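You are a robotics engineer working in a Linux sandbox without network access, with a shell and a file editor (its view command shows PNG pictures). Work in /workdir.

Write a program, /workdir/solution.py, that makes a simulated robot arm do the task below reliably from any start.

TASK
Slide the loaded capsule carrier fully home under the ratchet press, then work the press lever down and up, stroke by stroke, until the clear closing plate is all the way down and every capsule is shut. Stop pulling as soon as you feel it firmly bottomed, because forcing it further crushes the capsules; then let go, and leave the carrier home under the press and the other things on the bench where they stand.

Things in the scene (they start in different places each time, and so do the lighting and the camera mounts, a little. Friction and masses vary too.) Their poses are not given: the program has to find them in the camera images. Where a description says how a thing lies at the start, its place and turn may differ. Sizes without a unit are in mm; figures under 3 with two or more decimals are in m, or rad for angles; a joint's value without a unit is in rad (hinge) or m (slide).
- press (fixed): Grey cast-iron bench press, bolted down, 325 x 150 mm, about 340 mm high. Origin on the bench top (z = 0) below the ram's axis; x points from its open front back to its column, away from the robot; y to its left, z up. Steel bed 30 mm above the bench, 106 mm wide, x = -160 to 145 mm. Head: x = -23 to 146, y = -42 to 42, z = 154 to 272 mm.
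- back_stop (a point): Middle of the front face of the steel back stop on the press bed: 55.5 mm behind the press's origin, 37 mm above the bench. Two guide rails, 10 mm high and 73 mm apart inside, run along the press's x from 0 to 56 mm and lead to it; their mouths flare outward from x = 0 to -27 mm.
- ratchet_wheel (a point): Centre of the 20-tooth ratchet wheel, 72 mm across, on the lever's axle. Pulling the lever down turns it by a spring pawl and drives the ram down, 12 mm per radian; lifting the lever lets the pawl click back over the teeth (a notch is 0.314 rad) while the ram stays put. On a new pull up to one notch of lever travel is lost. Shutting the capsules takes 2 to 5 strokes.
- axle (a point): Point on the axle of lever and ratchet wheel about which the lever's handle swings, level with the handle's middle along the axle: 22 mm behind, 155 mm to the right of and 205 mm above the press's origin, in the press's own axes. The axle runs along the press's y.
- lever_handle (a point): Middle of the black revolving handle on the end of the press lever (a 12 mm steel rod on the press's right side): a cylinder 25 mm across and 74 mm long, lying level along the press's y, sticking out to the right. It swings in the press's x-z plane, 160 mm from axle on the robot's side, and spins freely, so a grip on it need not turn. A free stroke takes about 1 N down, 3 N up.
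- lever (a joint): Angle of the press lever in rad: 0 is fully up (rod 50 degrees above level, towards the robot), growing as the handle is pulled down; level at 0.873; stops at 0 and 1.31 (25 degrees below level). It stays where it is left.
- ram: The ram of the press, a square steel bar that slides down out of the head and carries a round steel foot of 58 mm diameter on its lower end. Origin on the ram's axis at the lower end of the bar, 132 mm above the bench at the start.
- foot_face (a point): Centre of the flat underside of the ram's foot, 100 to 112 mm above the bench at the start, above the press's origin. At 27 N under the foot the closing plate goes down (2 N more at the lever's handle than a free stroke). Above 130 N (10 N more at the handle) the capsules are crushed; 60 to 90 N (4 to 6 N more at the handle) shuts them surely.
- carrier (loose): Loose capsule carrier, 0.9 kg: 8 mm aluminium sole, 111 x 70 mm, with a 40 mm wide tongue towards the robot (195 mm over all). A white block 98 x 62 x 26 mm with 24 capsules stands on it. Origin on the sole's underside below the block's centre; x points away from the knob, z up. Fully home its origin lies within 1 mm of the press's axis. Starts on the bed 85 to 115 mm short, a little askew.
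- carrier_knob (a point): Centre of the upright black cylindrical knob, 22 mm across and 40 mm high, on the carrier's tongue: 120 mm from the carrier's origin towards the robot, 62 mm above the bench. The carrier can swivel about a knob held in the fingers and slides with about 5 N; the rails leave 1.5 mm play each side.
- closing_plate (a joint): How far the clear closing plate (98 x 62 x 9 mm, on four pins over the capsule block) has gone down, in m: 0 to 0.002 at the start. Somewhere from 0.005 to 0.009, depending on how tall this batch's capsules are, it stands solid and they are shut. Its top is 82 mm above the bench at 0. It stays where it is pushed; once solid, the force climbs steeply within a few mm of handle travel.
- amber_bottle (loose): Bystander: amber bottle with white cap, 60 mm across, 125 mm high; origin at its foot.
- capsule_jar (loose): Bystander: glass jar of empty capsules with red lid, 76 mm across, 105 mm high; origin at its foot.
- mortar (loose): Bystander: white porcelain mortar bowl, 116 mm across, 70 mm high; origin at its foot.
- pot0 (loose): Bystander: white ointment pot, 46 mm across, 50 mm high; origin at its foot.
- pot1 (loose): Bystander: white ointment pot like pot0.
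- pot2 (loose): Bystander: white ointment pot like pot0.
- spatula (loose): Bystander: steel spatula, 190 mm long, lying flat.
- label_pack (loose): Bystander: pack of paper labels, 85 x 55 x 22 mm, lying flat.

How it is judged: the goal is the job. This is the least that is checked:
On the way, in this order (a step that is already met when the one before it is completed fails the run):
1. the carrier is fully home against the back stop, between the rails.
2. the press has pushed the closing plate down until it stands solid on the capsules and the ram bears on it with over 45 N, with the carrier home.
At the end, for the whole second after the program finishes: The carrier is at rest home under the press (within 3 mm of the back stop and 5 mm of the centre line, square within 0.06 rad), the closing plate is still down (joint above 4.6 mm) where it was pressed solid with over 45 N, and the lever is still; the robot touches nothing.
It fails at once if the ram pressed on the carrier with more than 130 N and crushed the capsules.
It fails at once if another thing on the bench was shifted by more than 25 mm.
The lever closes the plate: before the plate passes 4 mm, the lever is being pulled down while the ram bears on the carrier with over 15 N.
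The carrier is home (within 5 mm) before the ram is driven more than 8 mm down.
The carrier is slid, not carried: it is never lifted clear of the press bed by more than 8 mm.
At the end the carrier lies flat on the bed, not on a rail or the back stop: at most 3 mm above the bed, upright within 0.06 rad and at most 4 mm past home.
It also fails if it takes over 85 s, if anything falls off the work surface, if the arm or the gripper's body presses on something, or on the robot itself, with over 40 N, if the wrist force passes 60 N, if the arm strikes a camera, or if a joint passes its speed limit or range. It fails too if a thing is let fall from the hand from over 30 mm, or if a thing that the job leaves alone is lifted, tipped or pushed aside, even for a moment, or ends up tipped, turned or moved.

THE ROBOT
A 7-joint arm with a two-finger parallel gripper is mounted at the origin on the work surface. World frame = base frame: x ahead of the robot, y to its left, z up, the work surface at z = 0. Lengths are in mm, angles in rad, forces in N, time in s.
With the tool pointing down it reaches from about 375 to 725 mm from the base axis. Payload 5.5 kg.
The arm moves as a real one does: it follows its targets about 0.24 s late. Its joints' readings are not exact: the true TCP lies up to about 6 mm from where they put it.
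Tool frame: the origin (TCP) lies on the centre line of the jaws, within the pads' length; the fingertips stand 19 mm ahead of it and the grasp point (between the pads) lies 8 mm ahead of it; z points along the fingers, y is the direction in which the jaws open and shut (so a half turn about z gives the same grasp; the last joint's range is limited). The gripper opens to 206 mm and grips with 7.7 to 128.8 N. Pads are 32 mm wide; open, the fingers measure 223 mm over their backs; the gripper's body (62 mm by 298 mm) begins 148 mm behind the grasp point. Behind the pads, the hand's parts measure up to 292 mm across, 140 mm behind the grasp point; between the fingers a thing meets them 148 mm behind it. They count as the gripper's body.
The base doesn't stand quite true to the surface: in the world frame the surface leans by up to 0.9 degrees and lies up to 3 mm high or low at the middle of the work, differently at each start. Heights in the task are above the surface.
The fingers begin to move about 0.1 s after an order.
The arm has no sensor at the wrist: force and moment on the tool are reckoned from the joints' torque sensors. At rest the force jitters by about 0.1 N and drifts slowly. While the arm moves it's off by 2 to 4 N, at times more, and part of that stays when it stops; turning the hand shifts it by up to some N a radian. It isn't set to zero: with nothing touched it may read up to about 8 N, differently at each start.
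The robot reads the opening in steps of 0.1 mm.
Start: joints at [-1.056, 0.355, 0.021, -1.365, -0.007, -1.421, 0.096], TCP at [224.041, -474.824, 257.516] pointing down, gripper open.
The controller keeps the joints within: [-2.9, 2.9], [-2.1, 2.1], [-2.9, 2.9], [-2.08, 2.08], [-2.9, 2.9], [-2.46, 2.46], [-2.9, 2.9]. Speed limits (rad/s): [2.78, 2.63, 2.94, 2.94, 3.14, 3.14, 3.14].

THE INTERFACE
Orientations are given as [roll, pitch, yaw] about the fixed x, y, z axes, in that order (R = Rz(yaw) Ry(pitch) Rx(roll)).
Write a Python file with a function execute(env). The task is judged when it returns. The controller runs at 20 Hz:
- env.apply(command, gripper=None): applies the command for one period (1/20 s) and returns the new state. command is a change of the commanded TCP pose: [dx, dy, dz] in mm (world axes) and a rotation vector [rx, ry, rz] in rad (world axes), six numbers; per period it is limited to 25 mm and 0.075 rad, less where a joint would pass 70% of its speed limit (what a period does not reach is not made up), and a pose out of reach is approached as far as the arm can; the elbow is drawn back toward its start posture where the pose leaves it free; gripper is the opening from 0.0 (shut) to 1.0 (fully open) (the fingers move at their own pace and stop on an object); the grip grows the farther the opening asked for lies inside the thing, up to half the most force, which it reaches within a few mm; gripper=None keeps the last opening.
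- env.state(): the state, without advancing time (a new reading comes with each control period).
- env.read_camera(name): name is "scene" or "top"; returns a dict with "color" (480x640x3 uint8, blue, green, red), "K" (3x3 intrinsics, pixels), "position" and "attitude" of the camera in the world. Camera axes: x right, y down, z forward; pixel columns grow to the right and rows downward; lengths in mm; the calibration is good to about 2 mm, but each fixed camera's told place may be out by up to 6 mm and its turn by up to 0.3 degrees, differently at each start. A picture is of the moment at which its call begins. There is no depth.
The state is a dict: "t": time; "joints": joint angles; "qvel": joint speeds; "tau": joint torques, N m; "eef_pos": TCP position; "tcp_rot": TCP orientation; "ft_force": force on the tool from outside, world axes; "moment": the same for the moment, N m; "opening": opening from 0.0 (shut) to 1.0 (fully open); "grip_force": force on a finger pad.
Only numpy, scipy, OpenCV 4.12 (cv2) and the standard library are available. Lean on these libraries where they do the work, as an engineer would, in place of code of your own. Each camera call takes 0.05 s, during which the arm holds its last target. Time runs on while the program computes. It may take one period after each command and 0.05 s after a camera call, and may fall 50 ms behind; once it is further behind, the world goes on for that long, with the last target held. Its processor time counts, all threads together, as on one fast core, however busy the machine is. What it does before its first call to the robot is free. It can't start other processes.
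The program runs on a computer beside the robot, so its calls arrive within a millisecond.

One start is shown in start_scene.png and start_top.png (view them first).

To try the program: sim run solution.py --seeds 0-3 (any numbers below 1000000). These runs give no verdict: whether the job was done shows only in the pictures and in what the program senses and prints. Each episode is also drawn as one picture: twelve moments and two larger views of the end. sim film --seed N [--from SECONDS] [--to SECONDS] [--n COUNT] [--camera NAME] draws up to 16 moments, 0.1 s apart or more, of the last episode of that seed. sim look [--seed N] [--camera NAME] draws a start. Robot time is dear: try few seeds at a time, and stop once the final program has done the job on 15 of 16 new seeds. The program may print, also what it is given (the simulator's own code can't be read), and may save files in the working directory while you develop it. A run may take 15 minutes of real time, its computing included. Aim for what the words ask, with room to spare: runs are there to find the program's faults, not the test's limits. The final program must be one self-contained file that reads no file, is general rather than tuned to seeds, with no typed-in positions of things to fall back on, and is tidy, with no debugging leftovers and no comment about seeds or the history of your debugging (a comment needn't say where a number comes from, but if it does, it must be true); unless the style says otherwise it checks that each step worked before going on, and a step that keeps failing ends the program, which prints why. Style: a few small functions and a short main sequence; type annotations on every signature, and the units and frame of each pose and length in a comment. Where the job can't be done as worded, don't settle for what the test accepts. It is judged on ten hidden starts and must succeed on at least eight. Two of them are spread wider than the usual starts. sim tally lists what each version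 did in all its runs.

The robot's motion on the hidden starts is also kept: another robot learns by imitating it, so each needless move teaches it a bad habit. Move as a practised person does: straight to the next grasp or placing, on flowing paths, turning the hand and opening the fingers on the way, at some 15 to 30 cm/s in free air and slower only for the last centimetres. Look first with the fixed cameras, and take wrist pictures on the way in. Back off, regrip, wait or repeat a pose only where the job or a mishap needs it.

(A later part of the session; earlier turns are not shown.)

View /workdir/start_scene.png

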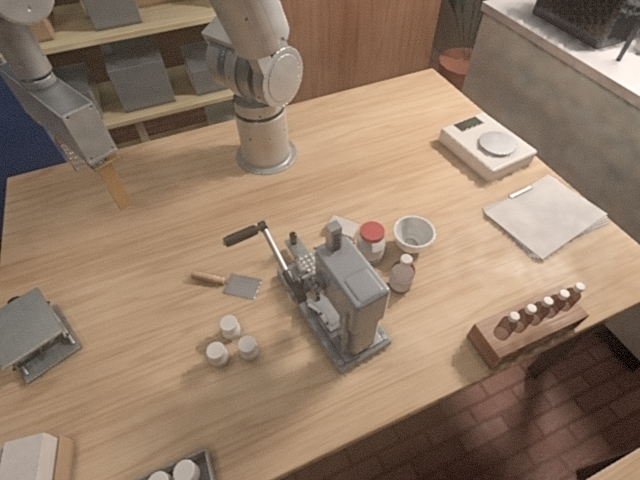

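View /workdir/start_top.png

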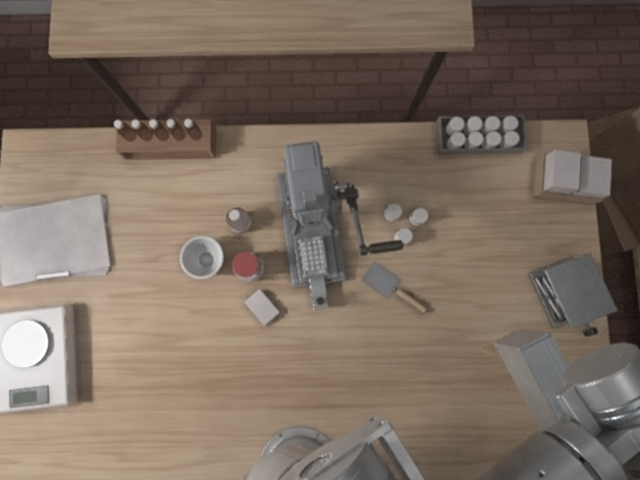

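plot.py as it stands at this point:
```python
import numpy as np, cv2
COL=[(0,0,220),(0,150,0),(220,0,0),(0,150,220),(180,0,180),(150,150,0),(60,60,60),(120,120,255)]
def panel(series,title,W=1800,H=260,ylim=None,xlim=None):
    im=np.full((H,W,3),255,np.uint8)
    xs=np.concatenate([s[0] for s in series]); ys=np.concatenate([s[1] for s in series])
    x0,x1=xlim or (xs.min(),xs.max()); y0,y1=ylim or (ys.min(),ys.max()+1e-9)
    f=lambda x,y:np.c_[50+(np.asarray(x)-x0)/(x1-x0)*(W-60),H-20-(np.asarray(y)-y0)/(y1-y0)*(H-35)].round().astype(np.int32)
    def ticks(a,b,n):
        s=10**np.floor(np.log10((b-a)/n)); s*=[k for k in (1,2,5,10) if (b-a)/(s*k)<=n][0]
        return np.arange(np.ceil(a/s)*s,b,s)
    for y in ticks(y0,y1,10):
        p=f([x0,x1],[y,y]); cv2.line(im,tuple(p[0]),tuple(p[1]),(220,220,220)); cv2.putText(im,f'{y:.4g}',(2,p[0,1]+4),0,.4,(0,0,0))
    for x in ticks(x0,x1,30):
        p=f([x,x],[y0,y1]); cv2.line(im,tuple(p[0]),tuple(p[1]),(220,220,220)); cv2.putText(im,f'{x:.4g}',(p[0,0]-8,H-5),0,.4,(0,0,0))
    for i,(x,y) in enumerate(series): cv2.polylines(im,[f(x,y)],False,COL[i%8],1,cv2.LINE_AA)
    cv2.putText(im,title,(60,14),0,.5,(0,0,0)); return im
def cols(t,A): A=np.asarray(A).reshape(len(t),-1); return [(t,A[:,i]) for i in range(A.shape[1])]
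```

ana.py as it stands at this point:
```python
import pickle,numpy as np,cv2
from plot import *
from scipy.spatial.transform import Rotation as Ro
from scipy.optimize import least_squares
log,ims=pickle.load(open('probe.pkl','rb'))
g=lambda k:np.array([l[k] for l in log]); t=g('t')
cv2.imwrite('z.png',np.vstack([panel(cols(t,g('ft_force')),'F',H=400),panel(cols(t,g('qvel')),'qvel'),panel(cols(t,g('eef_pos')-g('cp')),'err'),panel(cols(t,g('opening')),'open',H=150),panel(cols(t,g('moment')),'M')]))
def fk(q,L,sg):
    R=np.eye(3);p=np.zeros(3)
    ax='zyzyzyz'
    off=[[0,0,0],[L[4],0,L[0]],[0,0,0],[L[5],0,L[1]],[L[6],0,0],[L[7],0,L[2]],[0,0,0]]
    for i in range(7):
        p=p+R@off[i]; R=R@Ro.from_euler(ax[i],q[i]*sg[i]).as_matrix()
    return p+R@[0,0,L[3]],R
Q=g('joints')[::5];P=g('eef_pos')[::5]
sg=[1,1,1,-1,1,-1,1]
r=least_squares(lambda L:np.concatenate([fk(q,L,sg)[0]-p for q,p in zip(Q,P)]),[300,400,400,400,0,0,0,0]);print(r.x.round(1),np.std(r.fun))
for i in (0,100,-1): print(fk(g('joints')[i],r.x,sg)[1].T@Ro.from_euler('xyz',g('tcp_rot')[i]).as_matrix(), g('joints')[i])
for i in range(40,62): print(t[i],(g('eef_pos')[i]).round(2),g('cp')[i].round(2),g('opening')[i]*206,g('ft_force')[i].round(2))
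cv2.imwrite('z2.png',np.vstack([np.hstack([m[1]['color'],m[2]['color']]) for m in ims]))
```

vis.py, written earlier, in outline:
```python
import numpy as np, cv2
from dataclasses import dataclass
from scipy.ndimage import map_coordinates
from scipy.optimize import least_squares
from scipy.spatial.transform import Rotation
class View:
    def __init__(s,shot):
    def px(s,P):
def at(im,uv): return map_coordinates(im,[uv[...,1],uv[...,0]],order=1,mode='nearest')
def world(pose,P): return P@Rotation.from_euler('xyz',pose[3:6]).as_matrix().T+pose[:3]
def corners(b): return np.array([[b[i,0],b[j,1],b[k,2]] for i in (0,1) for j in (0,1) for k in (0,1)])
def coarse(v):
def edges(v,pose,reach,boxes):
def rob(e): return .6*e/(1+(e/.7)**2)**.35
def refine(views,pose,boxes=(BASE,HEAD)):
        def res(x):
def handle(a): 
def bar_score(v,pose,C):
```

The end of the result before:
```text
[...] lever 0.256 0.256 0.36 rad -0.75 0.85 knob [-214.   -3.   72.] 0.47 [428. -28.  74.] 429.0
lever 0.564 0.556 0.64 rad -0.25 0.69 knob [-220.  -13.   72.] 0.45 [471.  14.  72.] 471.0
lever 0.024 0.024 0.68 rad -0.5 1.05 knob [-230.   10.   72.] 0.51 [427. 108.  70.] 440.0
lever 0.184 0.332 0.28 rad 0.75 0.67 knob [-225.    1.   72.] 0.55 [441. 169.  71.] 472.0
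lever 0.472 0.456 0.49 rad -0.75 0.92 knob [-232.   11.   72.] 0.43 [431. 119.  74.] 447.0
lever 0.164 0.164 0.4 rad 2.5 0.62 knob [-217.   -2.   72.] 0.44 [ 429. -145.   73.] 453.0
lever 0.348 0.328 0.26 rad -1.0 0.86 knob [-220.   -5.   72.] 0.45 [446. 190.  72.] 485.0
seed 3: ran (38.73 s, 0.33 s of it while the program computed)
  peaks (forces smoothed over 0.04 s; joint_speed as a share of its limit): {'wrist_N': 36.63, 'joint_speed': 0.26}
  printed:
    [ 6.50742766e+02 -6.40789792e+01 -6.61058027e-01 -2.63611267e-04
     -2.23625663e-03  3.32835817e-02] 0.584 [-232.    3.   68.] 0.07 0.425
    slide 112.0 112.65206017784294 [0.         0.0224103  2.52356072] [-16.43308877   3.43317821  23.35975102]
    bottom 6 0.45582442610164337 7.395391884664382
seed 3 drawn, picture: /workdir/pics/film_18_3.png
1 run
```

```bash
cd /workdir; cat > ana.py <<'E'
import pickle,numpy as np,cv2,sys,glob
from plot import *
log,info=pickle.load(open(sorted(glob.glob('logs/*'))[int(sys.argv[1])],'rb'))
t0,t1=map(float,sys.argv[2:4])
log=[l for l in log if t0<=l['t']<=t1]
g=lambda k:np.array([l.get(k,np.nan) for l in log]); t=g('t');Rp=info['Rp']
print([(l['tag'],l['t']) for l,m in zip(log[1:],log) if l['tag']!=m['tag']])
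cp=g('cp')[:,:3]
cv2.imwrite('z.png',np.vstack([panel(cols(t,g('ft_force')@Rp),'F',H=450),panel(cols(t,(g('eef_pos')-cp)@Rp),'err'),panel(cols(t,np.c_[g('opening')*206,g('grip_force')]),'open,grip',H=200,ylim=(0,70)),panel(cols(t,g('moment')@Rp),'M',H=200),panel(cols(t,(g('eef_pos')-info['x'][:3])@Rp),'pos')]))
if 'home' in info: cv2.imwrite('z2.png',np.vstack([np.hstack([c['color'] for c in info[k]]) for k in ('home','hand') if k in info]))
E
python3 ana.py -1 3 19
```

View /workdir/pics/film_18_3.png

View /workdir/z.png

View /workdir/z2.png

```text
[('close', 3.075), ('slide', 3.875), ('open', 7.075), ('tohandle', 7.325), ('close2', 9.775), ('s0', 11.175), ('s1', 13.025), ('s2', 15.175)]
```

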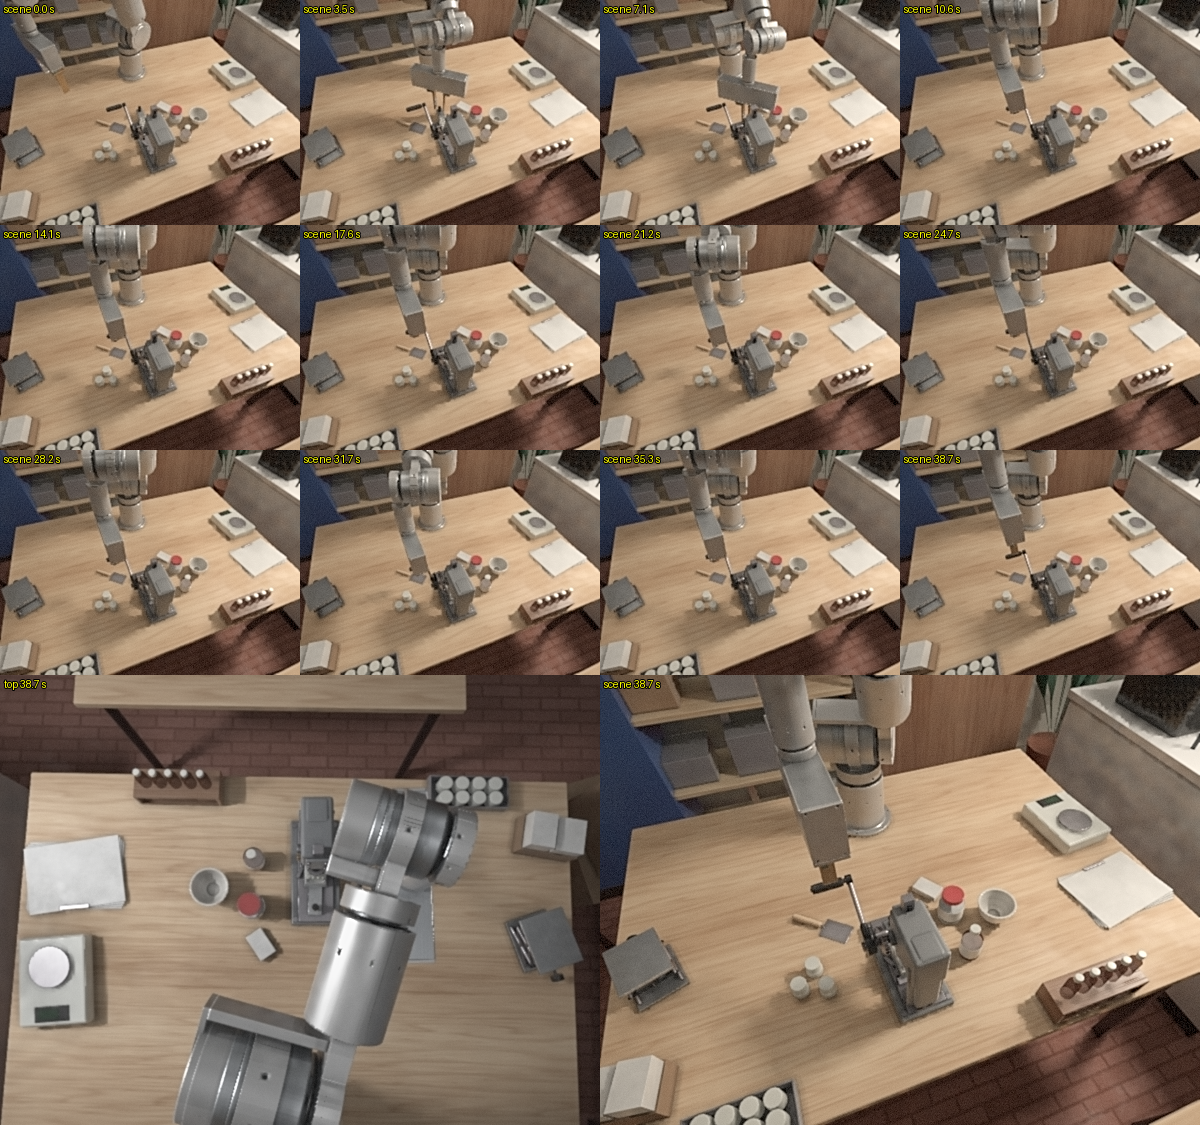

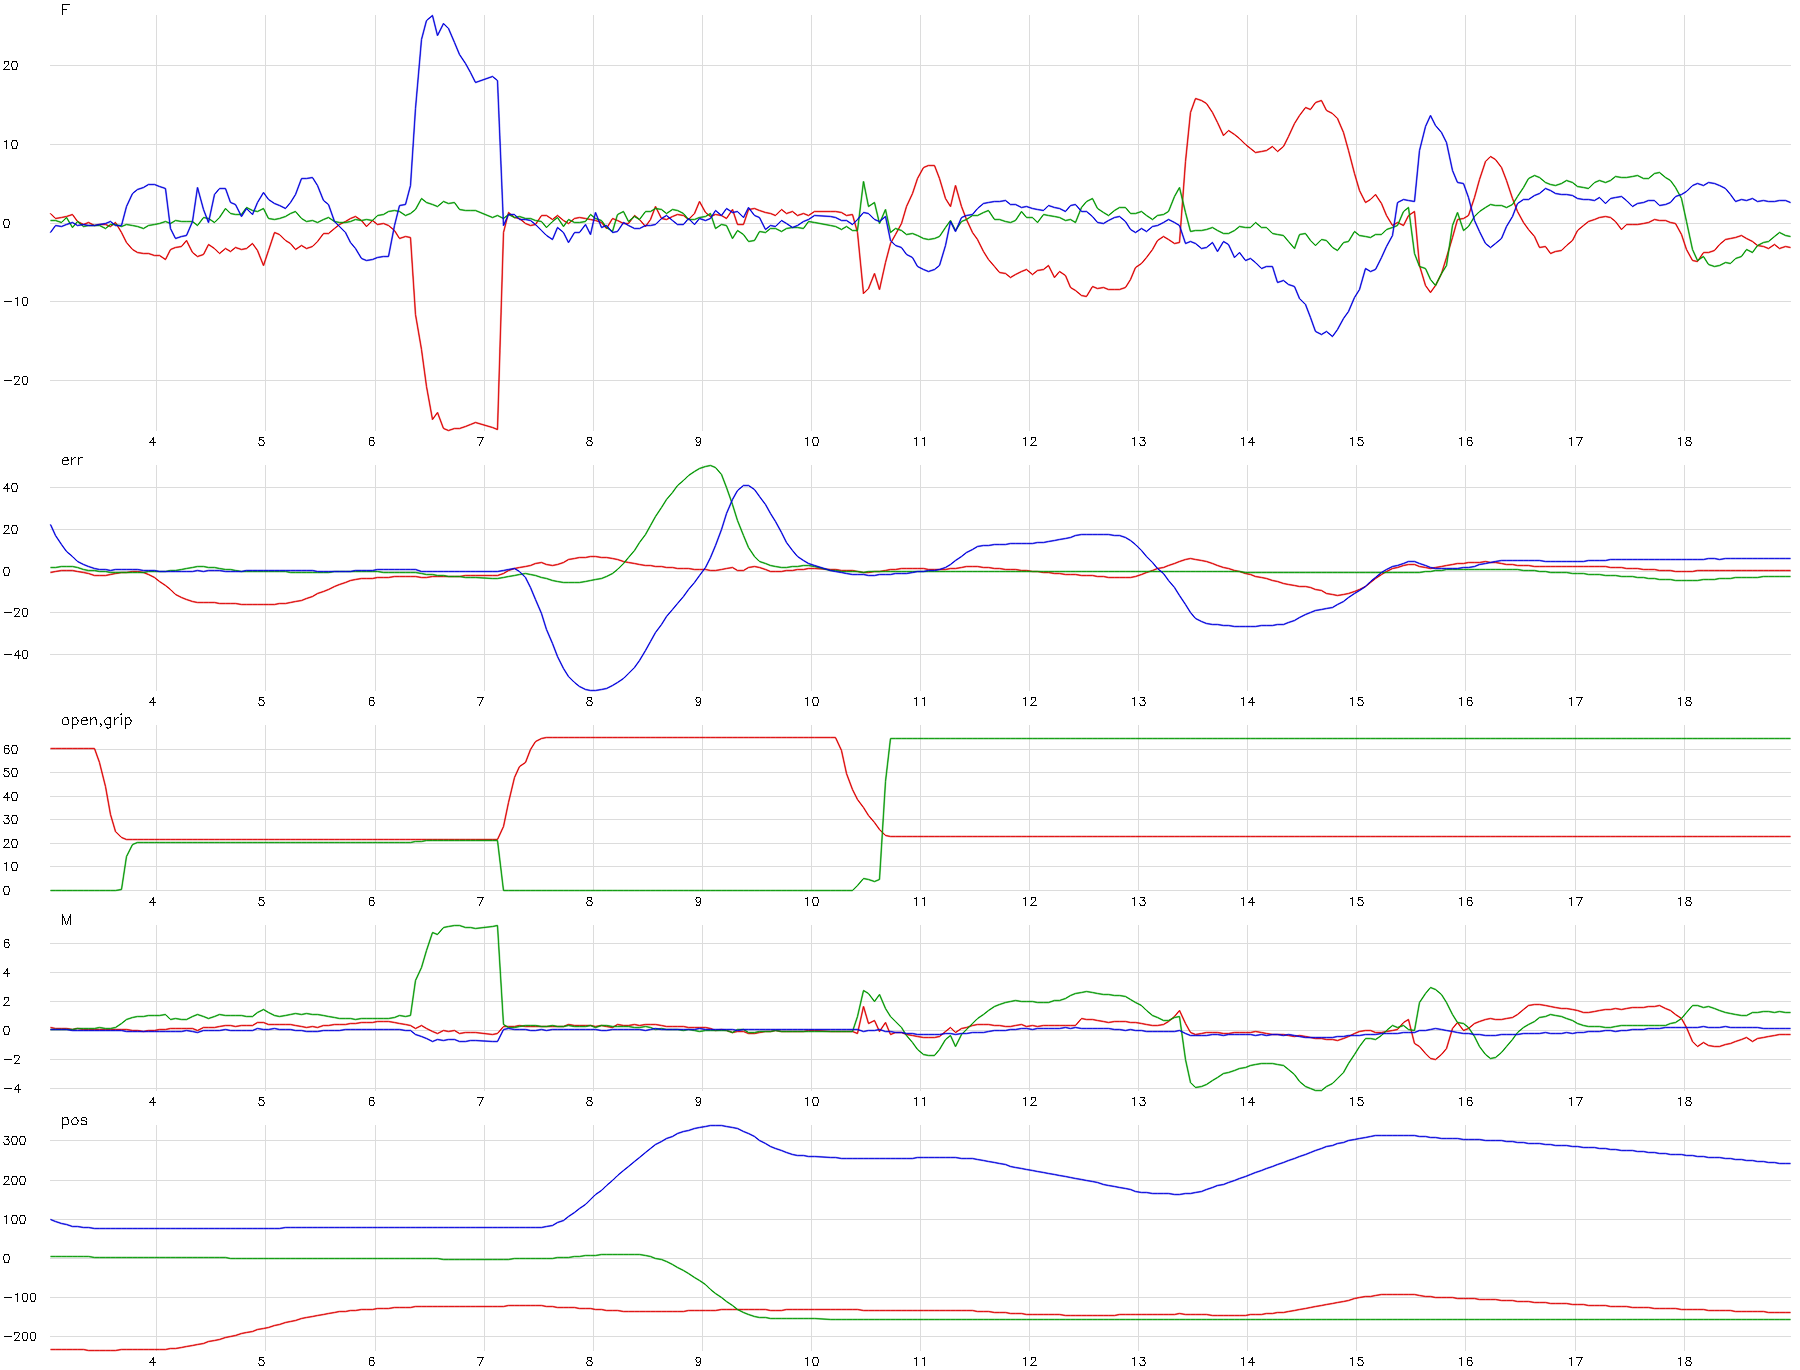

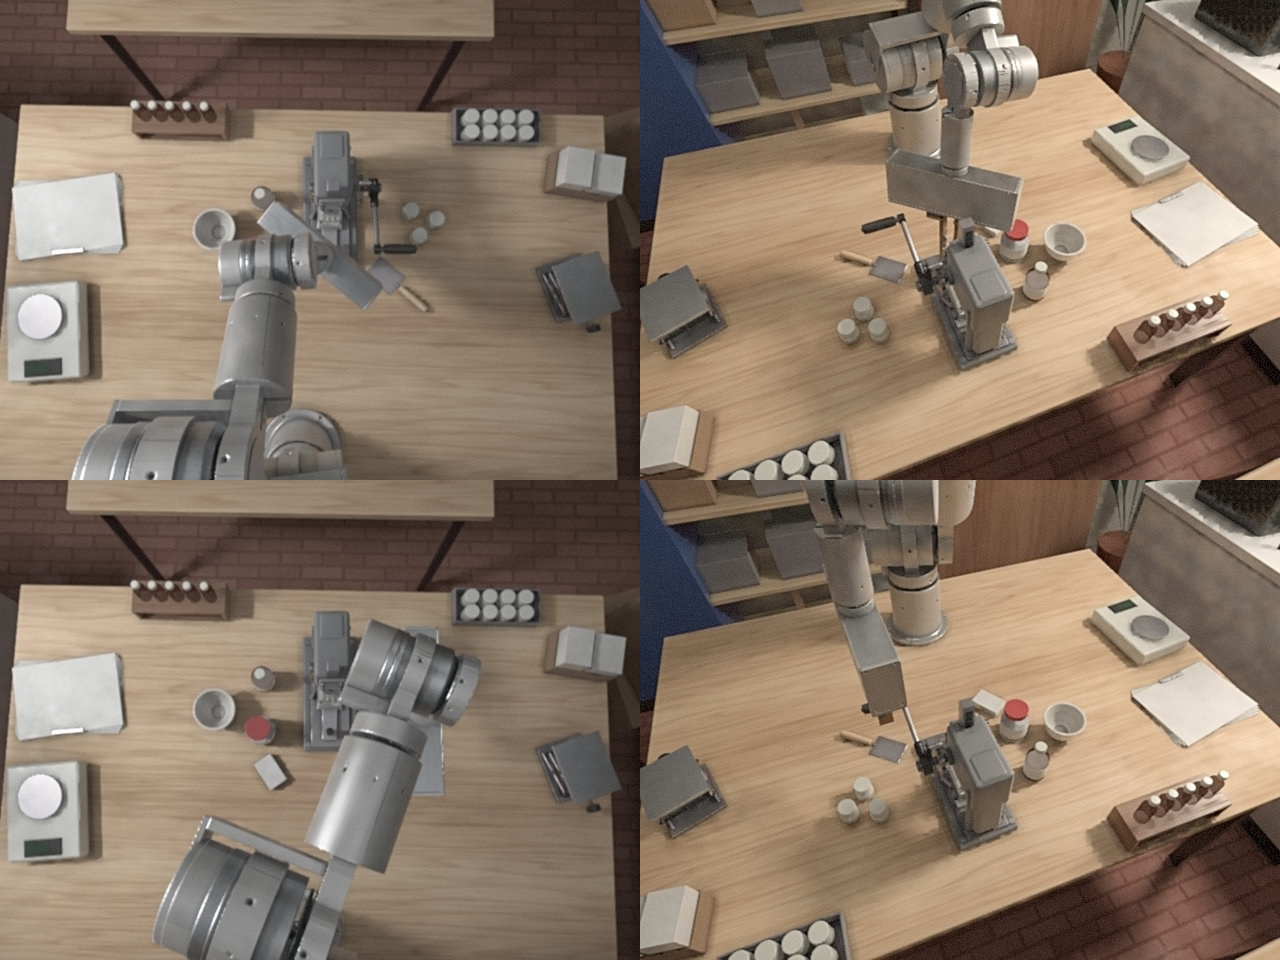

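```bash
cd /workdir; cat > ana2.py <<'E'
import pickle,numpy as np,cv2,sys,glob
from plot import *
from vis import *
np.set_printoptions(suppress=True,linewidth=200,precision=2)
log,info=pickle.load(open(sorted(glob.glob('logs/*'))[int(sys.argv[1])],'rb'))
log=[l for l in log if l['tag'][0]=='s' and l['tag'][1].isdigit()]
g=lambda k:np.array([l.get(k,np.nan) for l in log]); t=g('t');Rp=info['Rp'];tag=g('tag')
P=(g('eef_pos')-info['c'])@Rp-AXLE;F=(g('ft_force')-info['f0'])@Rp
a=LEVEL-np.arctan2(P[:,2],-P[:,0]);r=np.hypot(P[:,0],P[:,2]);rad=P/r[:,None];rad[:,1]=0;tan=np.c_[-rad[:,2],0*r,rad[:,0]]
ft=-(F*tan).sum(1);fr=(F*rad).sum(1)
T=[k for k in sorted(set(tag))]
cv2.imwrite('z.png',np.vstack([panel([(a[tag==k],ft[tag==k]) for k in T],'ft vs a',H=450),panel([(a[tag==k],fr[tag==k]) for k in T],'fr'),panel([(a[tag==k],r[tag==k]) for k in T],'r'),panel(cols(t,np.c_[ft,fr,F[:,1]]),'ft fr fy',H=350)]))
m=np.flatnonzero(g('opening')*206<26)[-1]
for i in range(m-32,m+1): print(round(t[i],2),(np.array([a[i]*160,g('a')[i]*160,ft[i],fr[i]])))
E
python3 ana2.py -1
```

View /workdir/z.png

```text
34.67 [45.14 49.18  2.54 -2.09]
34.72 [46.71 50.43  3.37  0.07]
34.78 [48.28 51.68  3.71  1.87]
34.83 [49.82 52.93  4.34  3.19]
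34.88 [51.3  54.18  3.5   4.84]
34.92 [52.74 55.43  3.7   4.99]
34.98 [54.13 56.68  3.58  5.45]
35.02 [55.49 57.93  3.03  5.32]
35.08 [56.81 59.18  3.02  5.28]
35.12 [58.11 60.43  3.67  4.78]
35.17 [59.39 61.68  3.27  3.62]
35.22 [60.66 62.93  3.62  3.12]
35.28 [61.91 64.18  2.67  2.5 ]
35.33 [63.16 65.43  3.24  2.11]
35.38 [64.42 66.68  3.66  1.07]
35.42 [65.7  67.93  3.59  1.02]
35.48 [66.97 69.18  4.    0.49]
35.52 [68.24 70.43  4.18  0.7 ]
35.58 [69.43 71.68  6.26  1.06]
35.62 [70.57 72.93  7.42  1.2 ]
35.67 [71.68   nan  8.9   1.95]
35.72 [72.63   nan  9.92 -1.33]
35.78 [72.9    nan  1.9   2.26]
35.83 [72.88   nan  4.67 -2.02]
35.88 [72.83   nan  6.11 -0.27]
35.92 [72.6    nan  6.14  6.62]
35.98 [72.19   nan  6.94 11.43]
36.02 [71.87   nan  6.47  9.35]
36.08 [71.61   nan  5.38  9.13]
36.12 [71.45   nan  4.87  8.93]
36.17 [71.37   nan  5.23  8.92]
36.22 [71.34   nan  4.32  8.72]
36.28 [71.33   nan  4.61  8.22]
```

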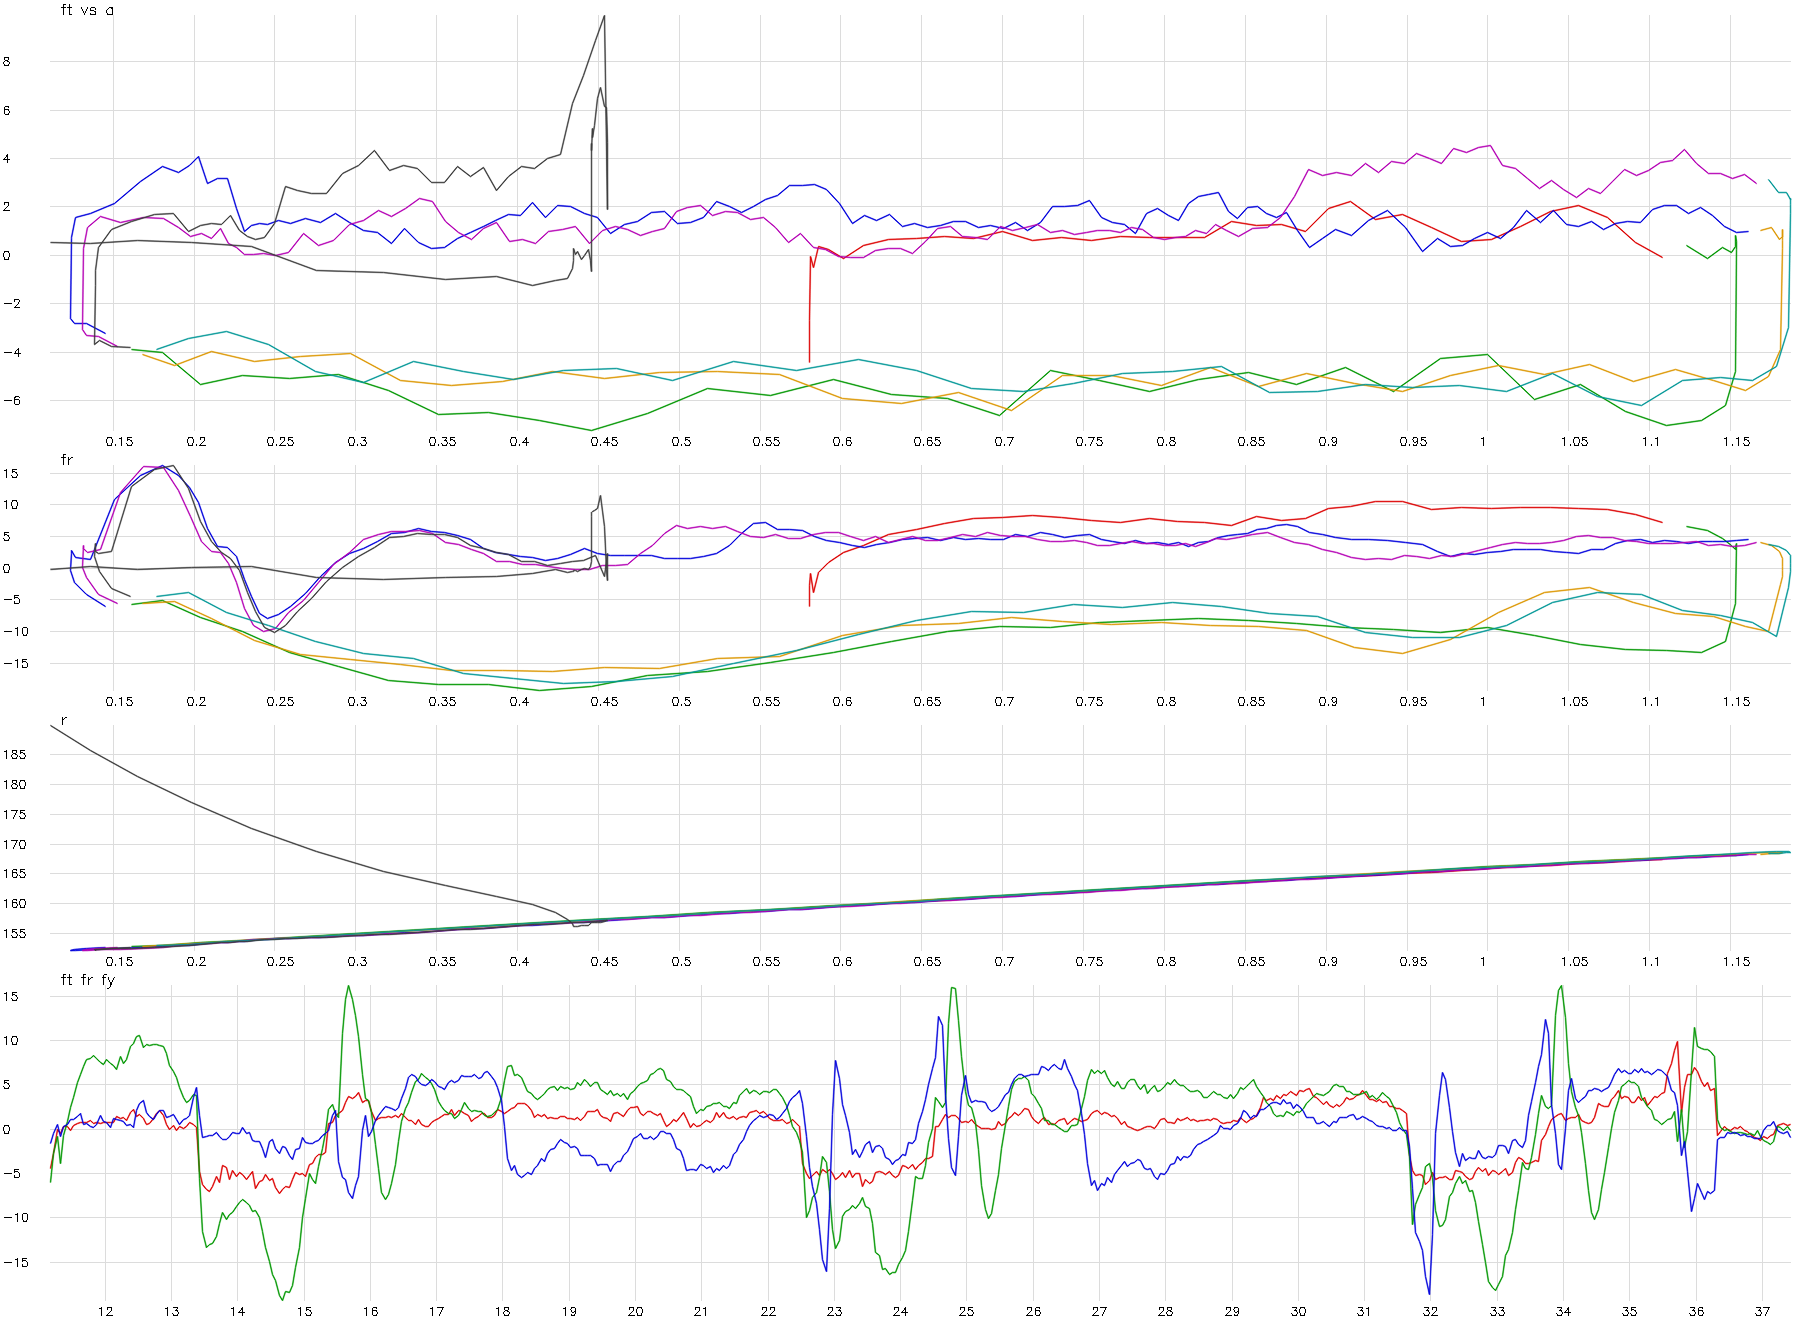

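```bash
cd /workdir; cat > reg.py <<'E'
import pickle,numpy as np,glob
from vis import *
log,_=pickle.load(open('probe.pkl','rb'))
log=[l for l in log if 2<l['t']<17]
F=np.array([l['ft_force'] for l in log]);M=np.array([l['moment'] for l in log]);R=M-np.cross([0,0,-.275],F)
print(F.std(0),R.std(0));X=np.c_[R,np.ones(len(R))];c=np.linalg.lstsq(X,F,rcond=None)[0];print(c,(F-X@c).std(0))
E
python3 reg.py
cat > tv3.py <<'E'
import numpy as np;np.set_printoptions(suppress=True,linewidth=200,precision=3)
import pickle,glob,time
from vis import *
from plot import *
D=[pickle.load(open(f,'rb')) for f in sorted(glob.glob('data/g*.pkl'))]
def bar(v,pose,C):
    P=world(pose,C[:,None]+np.outer(np.linspace(-25,25,7),[0,1,0]))
    n=np.cross(P-v.pos,P[:,-1:]-P[:,:1]);n/=np.linalg.norm(n,axis=-1,keepdims=True)
    f=lambda r:at(v.light,v.px(P+r*n)).mean(1)
    a,b=f(15)-f(9),f(-15)-f(-9)
    return (a+b)/4+np.minimum(a,b)/2
T=[];S=[];S2=[]
for i,d in enumerate(D):
    v=[View(d['top'][0]),View(d['scene'][0])]
    x,E,f=refine(v,coarse(v[0])[1])
    A,Rr=np.meshgrid(np.arange(-.05,1.33,.006),np.arange(-7,7.1,1));C=AXLE+(handle(A)-AXLE)*(1+Rr/160)[...,None]
    s=[bar(w,x,C.reshape(-1,3)).reshape(A.shape) for w in v]
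    tot=np.sqrt(np.clip(s[0],0,9)*np.clip(s[1],0,9))*np.exp(-(Rr/14)**2);k=np.unravel_index(tot.argmax(),A.shape);S.append((A[0],tot.max(0)))
    G=np.stack(np.meshgrid(np.arange(-270,-110,1.),np.arange(-45,45,1.),[72]),-1).reshape(-1,3)
    ks=knob_score(v[0],x,G);K=G[ks.argmax()];sec=ks[np.linalg.norm(G-K,axis=1)>15].max()
    Y=np.arange(-.2,.2,.004)
    def f(im,xs,ys,z):
        P=np.stack(np.meshgrid(xs,ys,[z]),-1).reshape(-1,3)
        W=np.einsum('aij,pj->api',Rotation.from_euler('z',Y).as_matrix(),P)+K*[1,1,0]
        return at(im,v[0].px(world(x,W))).mean(1)
    rows=120+np.arange(-35,36,14);L=v[0].light
    dots=f(L,rows,[-21,-7,7,21],70)-f(L,rows[1:]-7,[-14,0,14],70)
    xs=np.arange(75,166,6);blk=f(L,xs,[-27,27],66)-f(L,xs,[-37,37],50)
    xs=np.arange(20,60,4);tg=sum(abs(f(L,xs,[17*s_],38)-f(L,xs,[23*s_],38)) for s_ in(-1,1))
    tc=f(v[0].wood,xs,[-23,23],38)-f(v[0].wood,xs,[-17,17],38)
    sc=dots+blk*.5;y=Y[sc.argmax()];S2.append((Y-y,sc))
    print(i,A[k].round(3),Rr[k],tot.max().round(2),K,ks.max().round(2),sec.round(2),np.array([Y[q.argmax()] for q in (dots,blk,tc,sc)]))
    g=np.stack(np.meshgrid(np.arange(200,-30,-.5),np.arange(55,-55,-.5),[66],indexing='ij'),-1)[:,:,0]@Rotation.from_euler('z',y).as_matrix().T+K*[1,1,0]
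    im=cv2.remap(d['top'][0]['color'],v[0].px(world(x,g)).astype(np.float32),None,cv2.INTER_CUBIC)
    cv2.circle(im,(110,400),22,(0,255,0));cv2.rectangle(im,(48,62),(172,258),(0,255,0));T.append(im)
cv2.imwrite('z.png',np.vstack([np.hstack(T[:8]),np.hstack(T[8:16]),panel(S,'lever',W=1760),panel(S2,'yaw',W=1760)]))
E
python3 tv3.py
```

View /workdir/z.png

```text
[0.60665386 0.62402767 0.66488112] [0.07284763 0.07889487 0.03106389]
[[ 0.8500771  -5.13974922  1.08353635]
 [ 6.83254772 -0.48239226 -2.1273564 ]
 [ 1.79752815  8.8444864   1.77798055]
 [ 0.01913802  0.06526096 -2.12681712]] [0.25093172 0.1113118  0.64447927]
0 0.376 1.0 0.63 [-211.   -2.   72.] 0.64 0.33 [0.06  0.052 0.016 0.056]
1 0.436 -1.0 0.5 [-227.   -1.   72.] 0.56 0.27 [ 0.008  0.004 -0.004  0.008]
2 0.64 0.0 0.72 [-217.    9.   72.] 0.45 0.31 [-0.048 -0.048 -0.112 -0.048]
3 0.598 1.0 0.71 [-232.    3.   72.] 0.53 0.18 [-0.04  -0.032 -0.04  -0.036]
4 0.466 0.0 0.61 [-216.    2.   72.] 0.58 0.26 [-0.024 -0.032 -0.044 -0.024]
5 0.316 0.0 0.43 [-233.    5.   72.] 0.51 0.24 [-0.04  -0.052 -0.068 -0.044]
6 0.178 3.0 0.65 [-225.   -4.   72.] 0.57 0.34 [0.072 0.06  0.044 0.072]
7 0.196 2.0 0.58 [-205.    3.   72.] 0.46 0.22 [-0.008 -0.012 -0.024 -0.008]
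8 0.682 -1.0 0.64 [-210.   -1.   72.] 0.54 0.36 [-0.004  0.    -0.072  0.   ]
9 0.262 -1.0 0.47 [-214.   -3.   72.] 0.47 0.3 [0.064 0.068 0.064 0.064]
10 0.562 -1.0 0.56 [-220.  -13.   72.] 0.45 0.25 [0.072 0.072 0.084 0.072]
11 0.034 -1.0 0.68 [-230.   10.   72.] 0.51 0.17 [-0.036 -0.04  -0.064 -0.036]
12 0.31 3.0 0.33 [-225.    1.   72.] 0.55 0.27 [-0.032 -0.048 -0.06  -0.032]
13 0.472 -1.0 0.53 [-232.   11.   72.] 0.43 0.17 [-0.048 -0.06  -0.072 -0.052]
14 0.154 2.0 0.43 [-217.   -2.   72.] 0.44 0.32 [ 0.024  0.028 -0.036  0.024]
15 0.34 -1.0 0.36 [-220.   -5.   72.] 0.45 0.25 [0.024 0.144 0.028 0.024]
```

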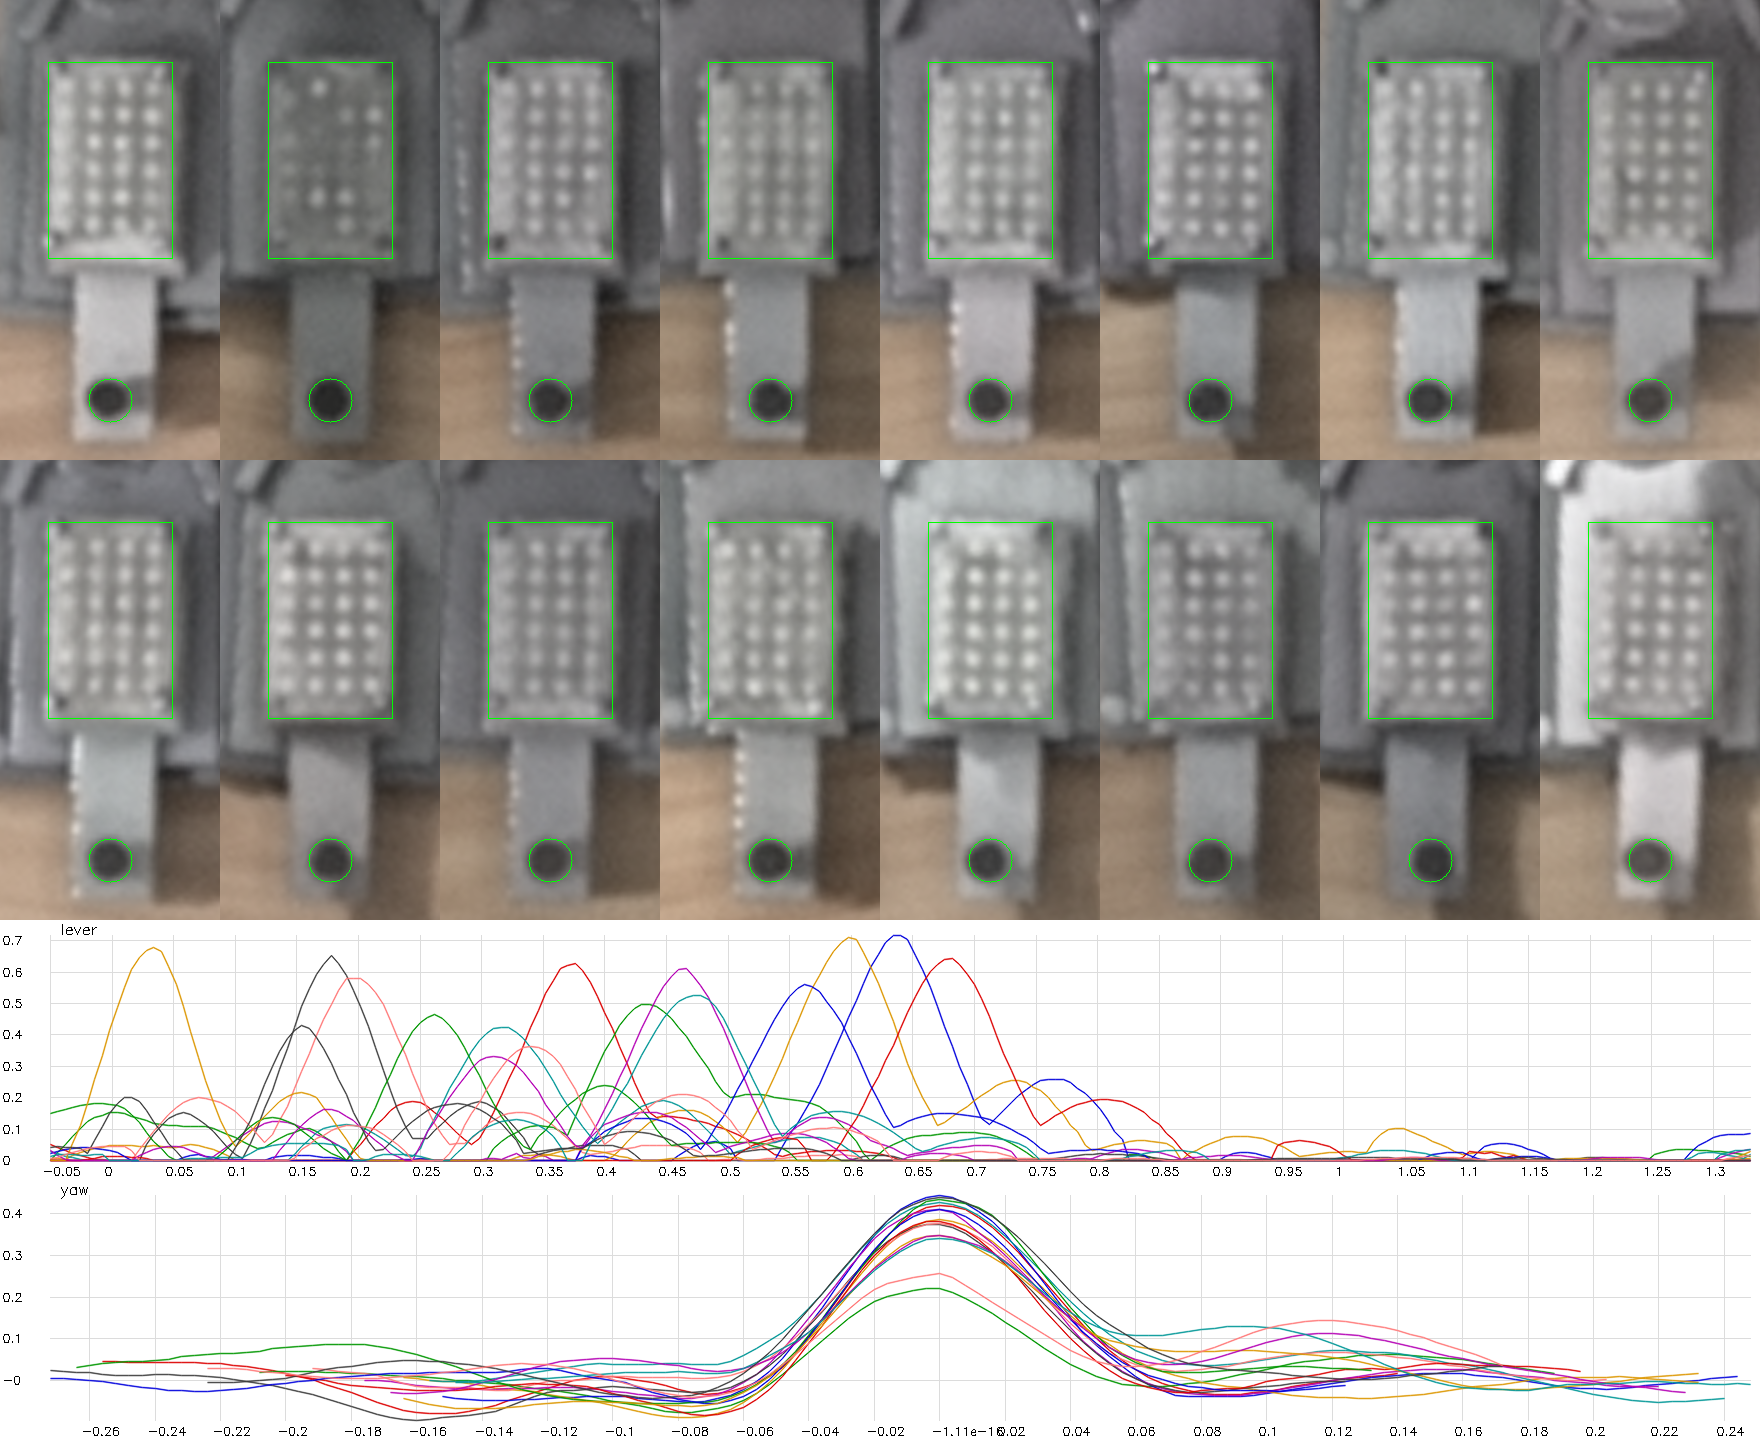

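```bash
cd /workdir; python3 - <<'E'
import pickle,numpy as np
np.set_printoptions(suppress=True,linewidth=200,precision=2)
log,info=pickle.load(open('logs/l000.pkl','rb'))
for l in log:
    if l['tag'] in('close','close2') or 6.1<l['t']<6.8: print(l['tag'],round(l['t'],2),np.r_[l['opening']*206,l['grip_force']],l['ft_force'],l['moment'],l['eef_pos']-l['cp'][:3])
E
```

```text
close 3.08 [60.04  0.  ] [ 0.56  0.39 -0.36] [0.11 0.08 0.06] [-0.13  1.72 17.24]
close 3.12 [60.04  0.  ] [ 0.66  0.13 -0.42] [0.09 0.07 0.02] [ 0.17  2.06 12.95]
close 3.17 [60.04  0.  ] [ 0.82  0.71 -0.19] [0.12 0.05 0.04] [0.28 2.27 9.5 ]
close 3.23 [60.04  0.  ] [ 1.06 -0.52  0.09] [0.05 0.04 0.  ] [0.14 2.03 6.83]
close 3.27 [60.04  0.  ] [ 0.17  0.15 -0.25] [ 0.09  0.1  -0.  ] [-0.26  1.5   4.8 ]
close 3.33 [60.04  0.  ] [-0.22 -0.39 -0.14] [ 0.03  0.14 -0.03] [-0.77  0.95  3.28]
close 3.38 [60.04  0.  ] [ 0.08 -0.3  -0.32] [0.08 0.13 0.01] [-1.3   0.47  2.18]
close 3.42 [60.04  0.  ] [-0.28 -0.28 -0.27] [ 0.06  0.13 -0.02] [-1.87  0.1   1.34]
close 3.48 [54.43  0.  ] [-0.13 -0.26 -0.24] [ 0.06  0.16 -0.02] [-2.28 -0.2   0.78]
close 3.52 [44.19  0.  ] [-0.17 -0.69 -0.07] [ 0.04  0.14 -0.01] [-2.21 -0.42  0.52]
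close 3.58 [32.26  0.  ] [-0.46 -0.2   0.2 ] [ 0.07  0.15 -0.  ] [-1.69 -0.54  0.51]
close 3.62 [24.97  0.2 ] [ 0.05 -0.21 -0.29] [ 0.07  0.21 -0.01] [-1.1  -0.63  0.59]
close 3.67 [22.44  0.44] [-1.16 -0.45 -0.37] [ 0.05  0.45 -0.04] [-0.71 -0.65  0.62]
close 3.73 [21.6  14.27] [-2.53 -0.21  2.13] [ 0.02  0.73 -0.08] [-0.5  -0.63  0.6 ]
close 3.77 [21.46 19.57] [-3.33 -0.44  3.78] [-0.02  0.91 -0.09] [-0.37 -0.62  0.58]
close 3.83 [21.46 20.34] [-3.7  -0.61  4.31] [-0.06  0.96 -0.1 ] [-0.3  -0.61  0.56]
slide 6.12 [21.46 20.46] [-0.36  1.47 -4.29] [0.57 0.85 0.08] [-2.86 -0.57  0.85]
slide 6.17 [21.46 20.49] [-0.96  1.61 -0.37] [0.51 0.9  0.08] [-2.78 -0.64  0.91]
slide 6.22 [21.46 20.51] [-2.03  1.36  2.27] [0.44 1.03 0.03] [-2.7  -0.72  0.91]
slide 6.28 [21.46 20.51] [-1.68  0.87  2.38] [0.37 0.98 0.01] [-2.59 -0.8   0.9 ]
slide 6.33 [21.46 20.52] [-1.93  1.21  4.71] [0.32 1.03 0.02] [-2.45 -0.86  0.88]
slide 6.38 [21.46 20.96] [-11.69   1.29  14.47] [ 0.    3.42 -0.3 ] [-2.58 -0.98  0.7 ]
slide 6.42 [21.46 20.89] [-16.25   2.64  23.22] [ 0.19  4.37 -0.4 ] [-2.98 -1.23 -0.01]
slide 6.47 [21.46 21.09] [-20.85   1.88  25.7 ] [-0.09  5.54 -0.58] [-2.83 -1.5  -0.03]
slide 6.53 [21.46 21.21] [-25.07   1.54  26.31] [-0.33  6.74 -0.76] [-2.68 -1.82 -0.03]
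slide 6.58 [21.46 21.06] [-24.19   1.32  23.71] [-0.43  6.57 -0.65] [-2.51 -2.11 -0.03]
slide 6.62 [21.46 21.14] [-26.18   1.92  25.32] [-0.27  7.08 -0.68] [-2.41 -2.35 -0.04]
slide 6.67 [21.46 21.21] [-26.47   1.65  24.6 ] [-0.29  7.19 -0.67] [-2.37 -2.5  -0.04]
slide 6.72 [21.46 21.2 ] [-26.28   1.74  22.92] [-0.29  7.23 -0.66] [-2.34 -2.64 -0.02]
slide 6.78 [21.46 21.26] [-26.15   0.86  21.38] [-0.46  7.2  -0.78] [-2.28 -2.79 -0.01]
close2 9.78 [64.95  0.  ] [ 1.24 -0.59 -0.11] [-0.08 -0.1   0.05] [-0.01  1.79 13.7 ]
close2 9.82 [64.95  0.  ] [ 1.51 -0.57 -0.55] [-0.06 -0.09  0.05] [0.26 2.09 9.85]
close2 9.88 [64.95  0.  ] [ 1.   -0.5  -0.33] [-0.06 -0.08  0.05] [0.52 2.44 6.95]
close2 9.93 [64.95  0.  ] [ 1.3  -0.66  0.19] [-0.09 -0.08  0.05] [0.86 2.72 4.92]
close2 9.97 [64.95  0.  ] [1.01 0.24 0.5 ] [-0.02 -0.07  0.04] [1.23 2.79 3.52]
close2 10.03 [64.95  0.  ] [1.45 0.18 0.94] [-0.04 -0.09  0.04] [1.33 2.12 2.56]
close2 10.18 [64.95  0.  ] [ 1.44 -0.25  0.89] [-0.07 -0.1   0.05] [0.83 0.34 0.42]
close2 10.22 [64.95  0.  ] [ 1.51 -0.33  0.72] [-0.06 -0.1   0.06] [ 0.59  0.18 -0.13]
close2 10.28 [59.48  0.  ] [ 1.38 -0.8   0.32] [-0.08 -0.08  0.05] [ 0.38  0.01 -0.6 ]
close2 10.32 [49.66  0.  ] [ 0.94 -0.47  0.38] [-0.06 -0.1   0.04] [ 0.19 -0.16 -1.02]
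close2 10.38 [42.78  0.  ] [ 1.08 -0.85 -0.14] [-0.08 -0.08  0.05] [ 0.08 -0.23 -1.42]
close2 10.43 [38.43  2.24] [-1.22 -1.03  0.46] [-0.29  0.92  0.03] [-0.01 -0.22 -1.65]
close2 10.47 [35.07  5.02] [-9.09  5.    1.32] [ 1.54  2.77 -0.08] [-0.59 -0.49 -1.76]
close2 10.53 [31.98  4.72] [-8.32  1.83  1.15] [0.41 2.55 0.01] [-0.48 -0.36 -1.88]
close2 10.57 [28.9   3.81] [-6.54  2.41  0.4 ] [ 0.61  2.01 -0.  ] [-0.27 -0.37 -1.89]
close2 10.62 [25.81  4.57] [-8.38 -0.28  0.23] [-0.18  2.48  0.05] [ 0.   -0.31 -1.78]
close2 10.68 [23.14 46.45] [-5.07  1.51  0.78] [ 0.47  1.52 -0.06] [ 0.38 -0.37 -1.61]
close2 10.72 [23.   64.41] [-2.59 -1.3  -2.23] [-0.31  0.93 -0.09] [ 0.73 -0.3  -1.45]
close2 10.78 [23.   64.41] [-1.43 -0.78 -2.79] [-0.16  0.58 -0.13] [ 0.95 -0.29 -1.33]
close2 10.82 [23.   64.41] [ 0.   -0.9  -3.09] [-0.18  0.16 -0.16] [ 1.09 -0.27 -1.19]
close2 10.88 [23.   64.42] [ 2.21 -1.38 -3.94] [-0.3  -0.38 -0.19] [ 1.16 -0.25 -0.95]
close2 10.93 [23.   64.42] [ 3.78 -1.21 -4.38] [-0.35 -0.89 -0.24] [ 1.25 -0.25 -0.62]
close2 10.97 [23.   64.43] [ 5.69 -1.45 -5.45] [-0.39 -1.34 -0.27] [ 1.3  -0.25 -0.28]
close2 11.03 [23.   64.43] [ 7.18 -1.76 -5.92] [-0.44 -1.71 -0.3 ] [ 1.2  -0.25  0.03]
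close2 11.07 [23.   64.43] [ 7.38 -1.8  -6.11] [-0.44 -1.76 -0.31] [ 0.97 -0.26  0.27]
close2 11.12 [23.   64.43] [ 7.33 -1.66 -5.89] [-0.45 -1.73 -0.3 ] [ 0.69 -0.27  0.38]
```

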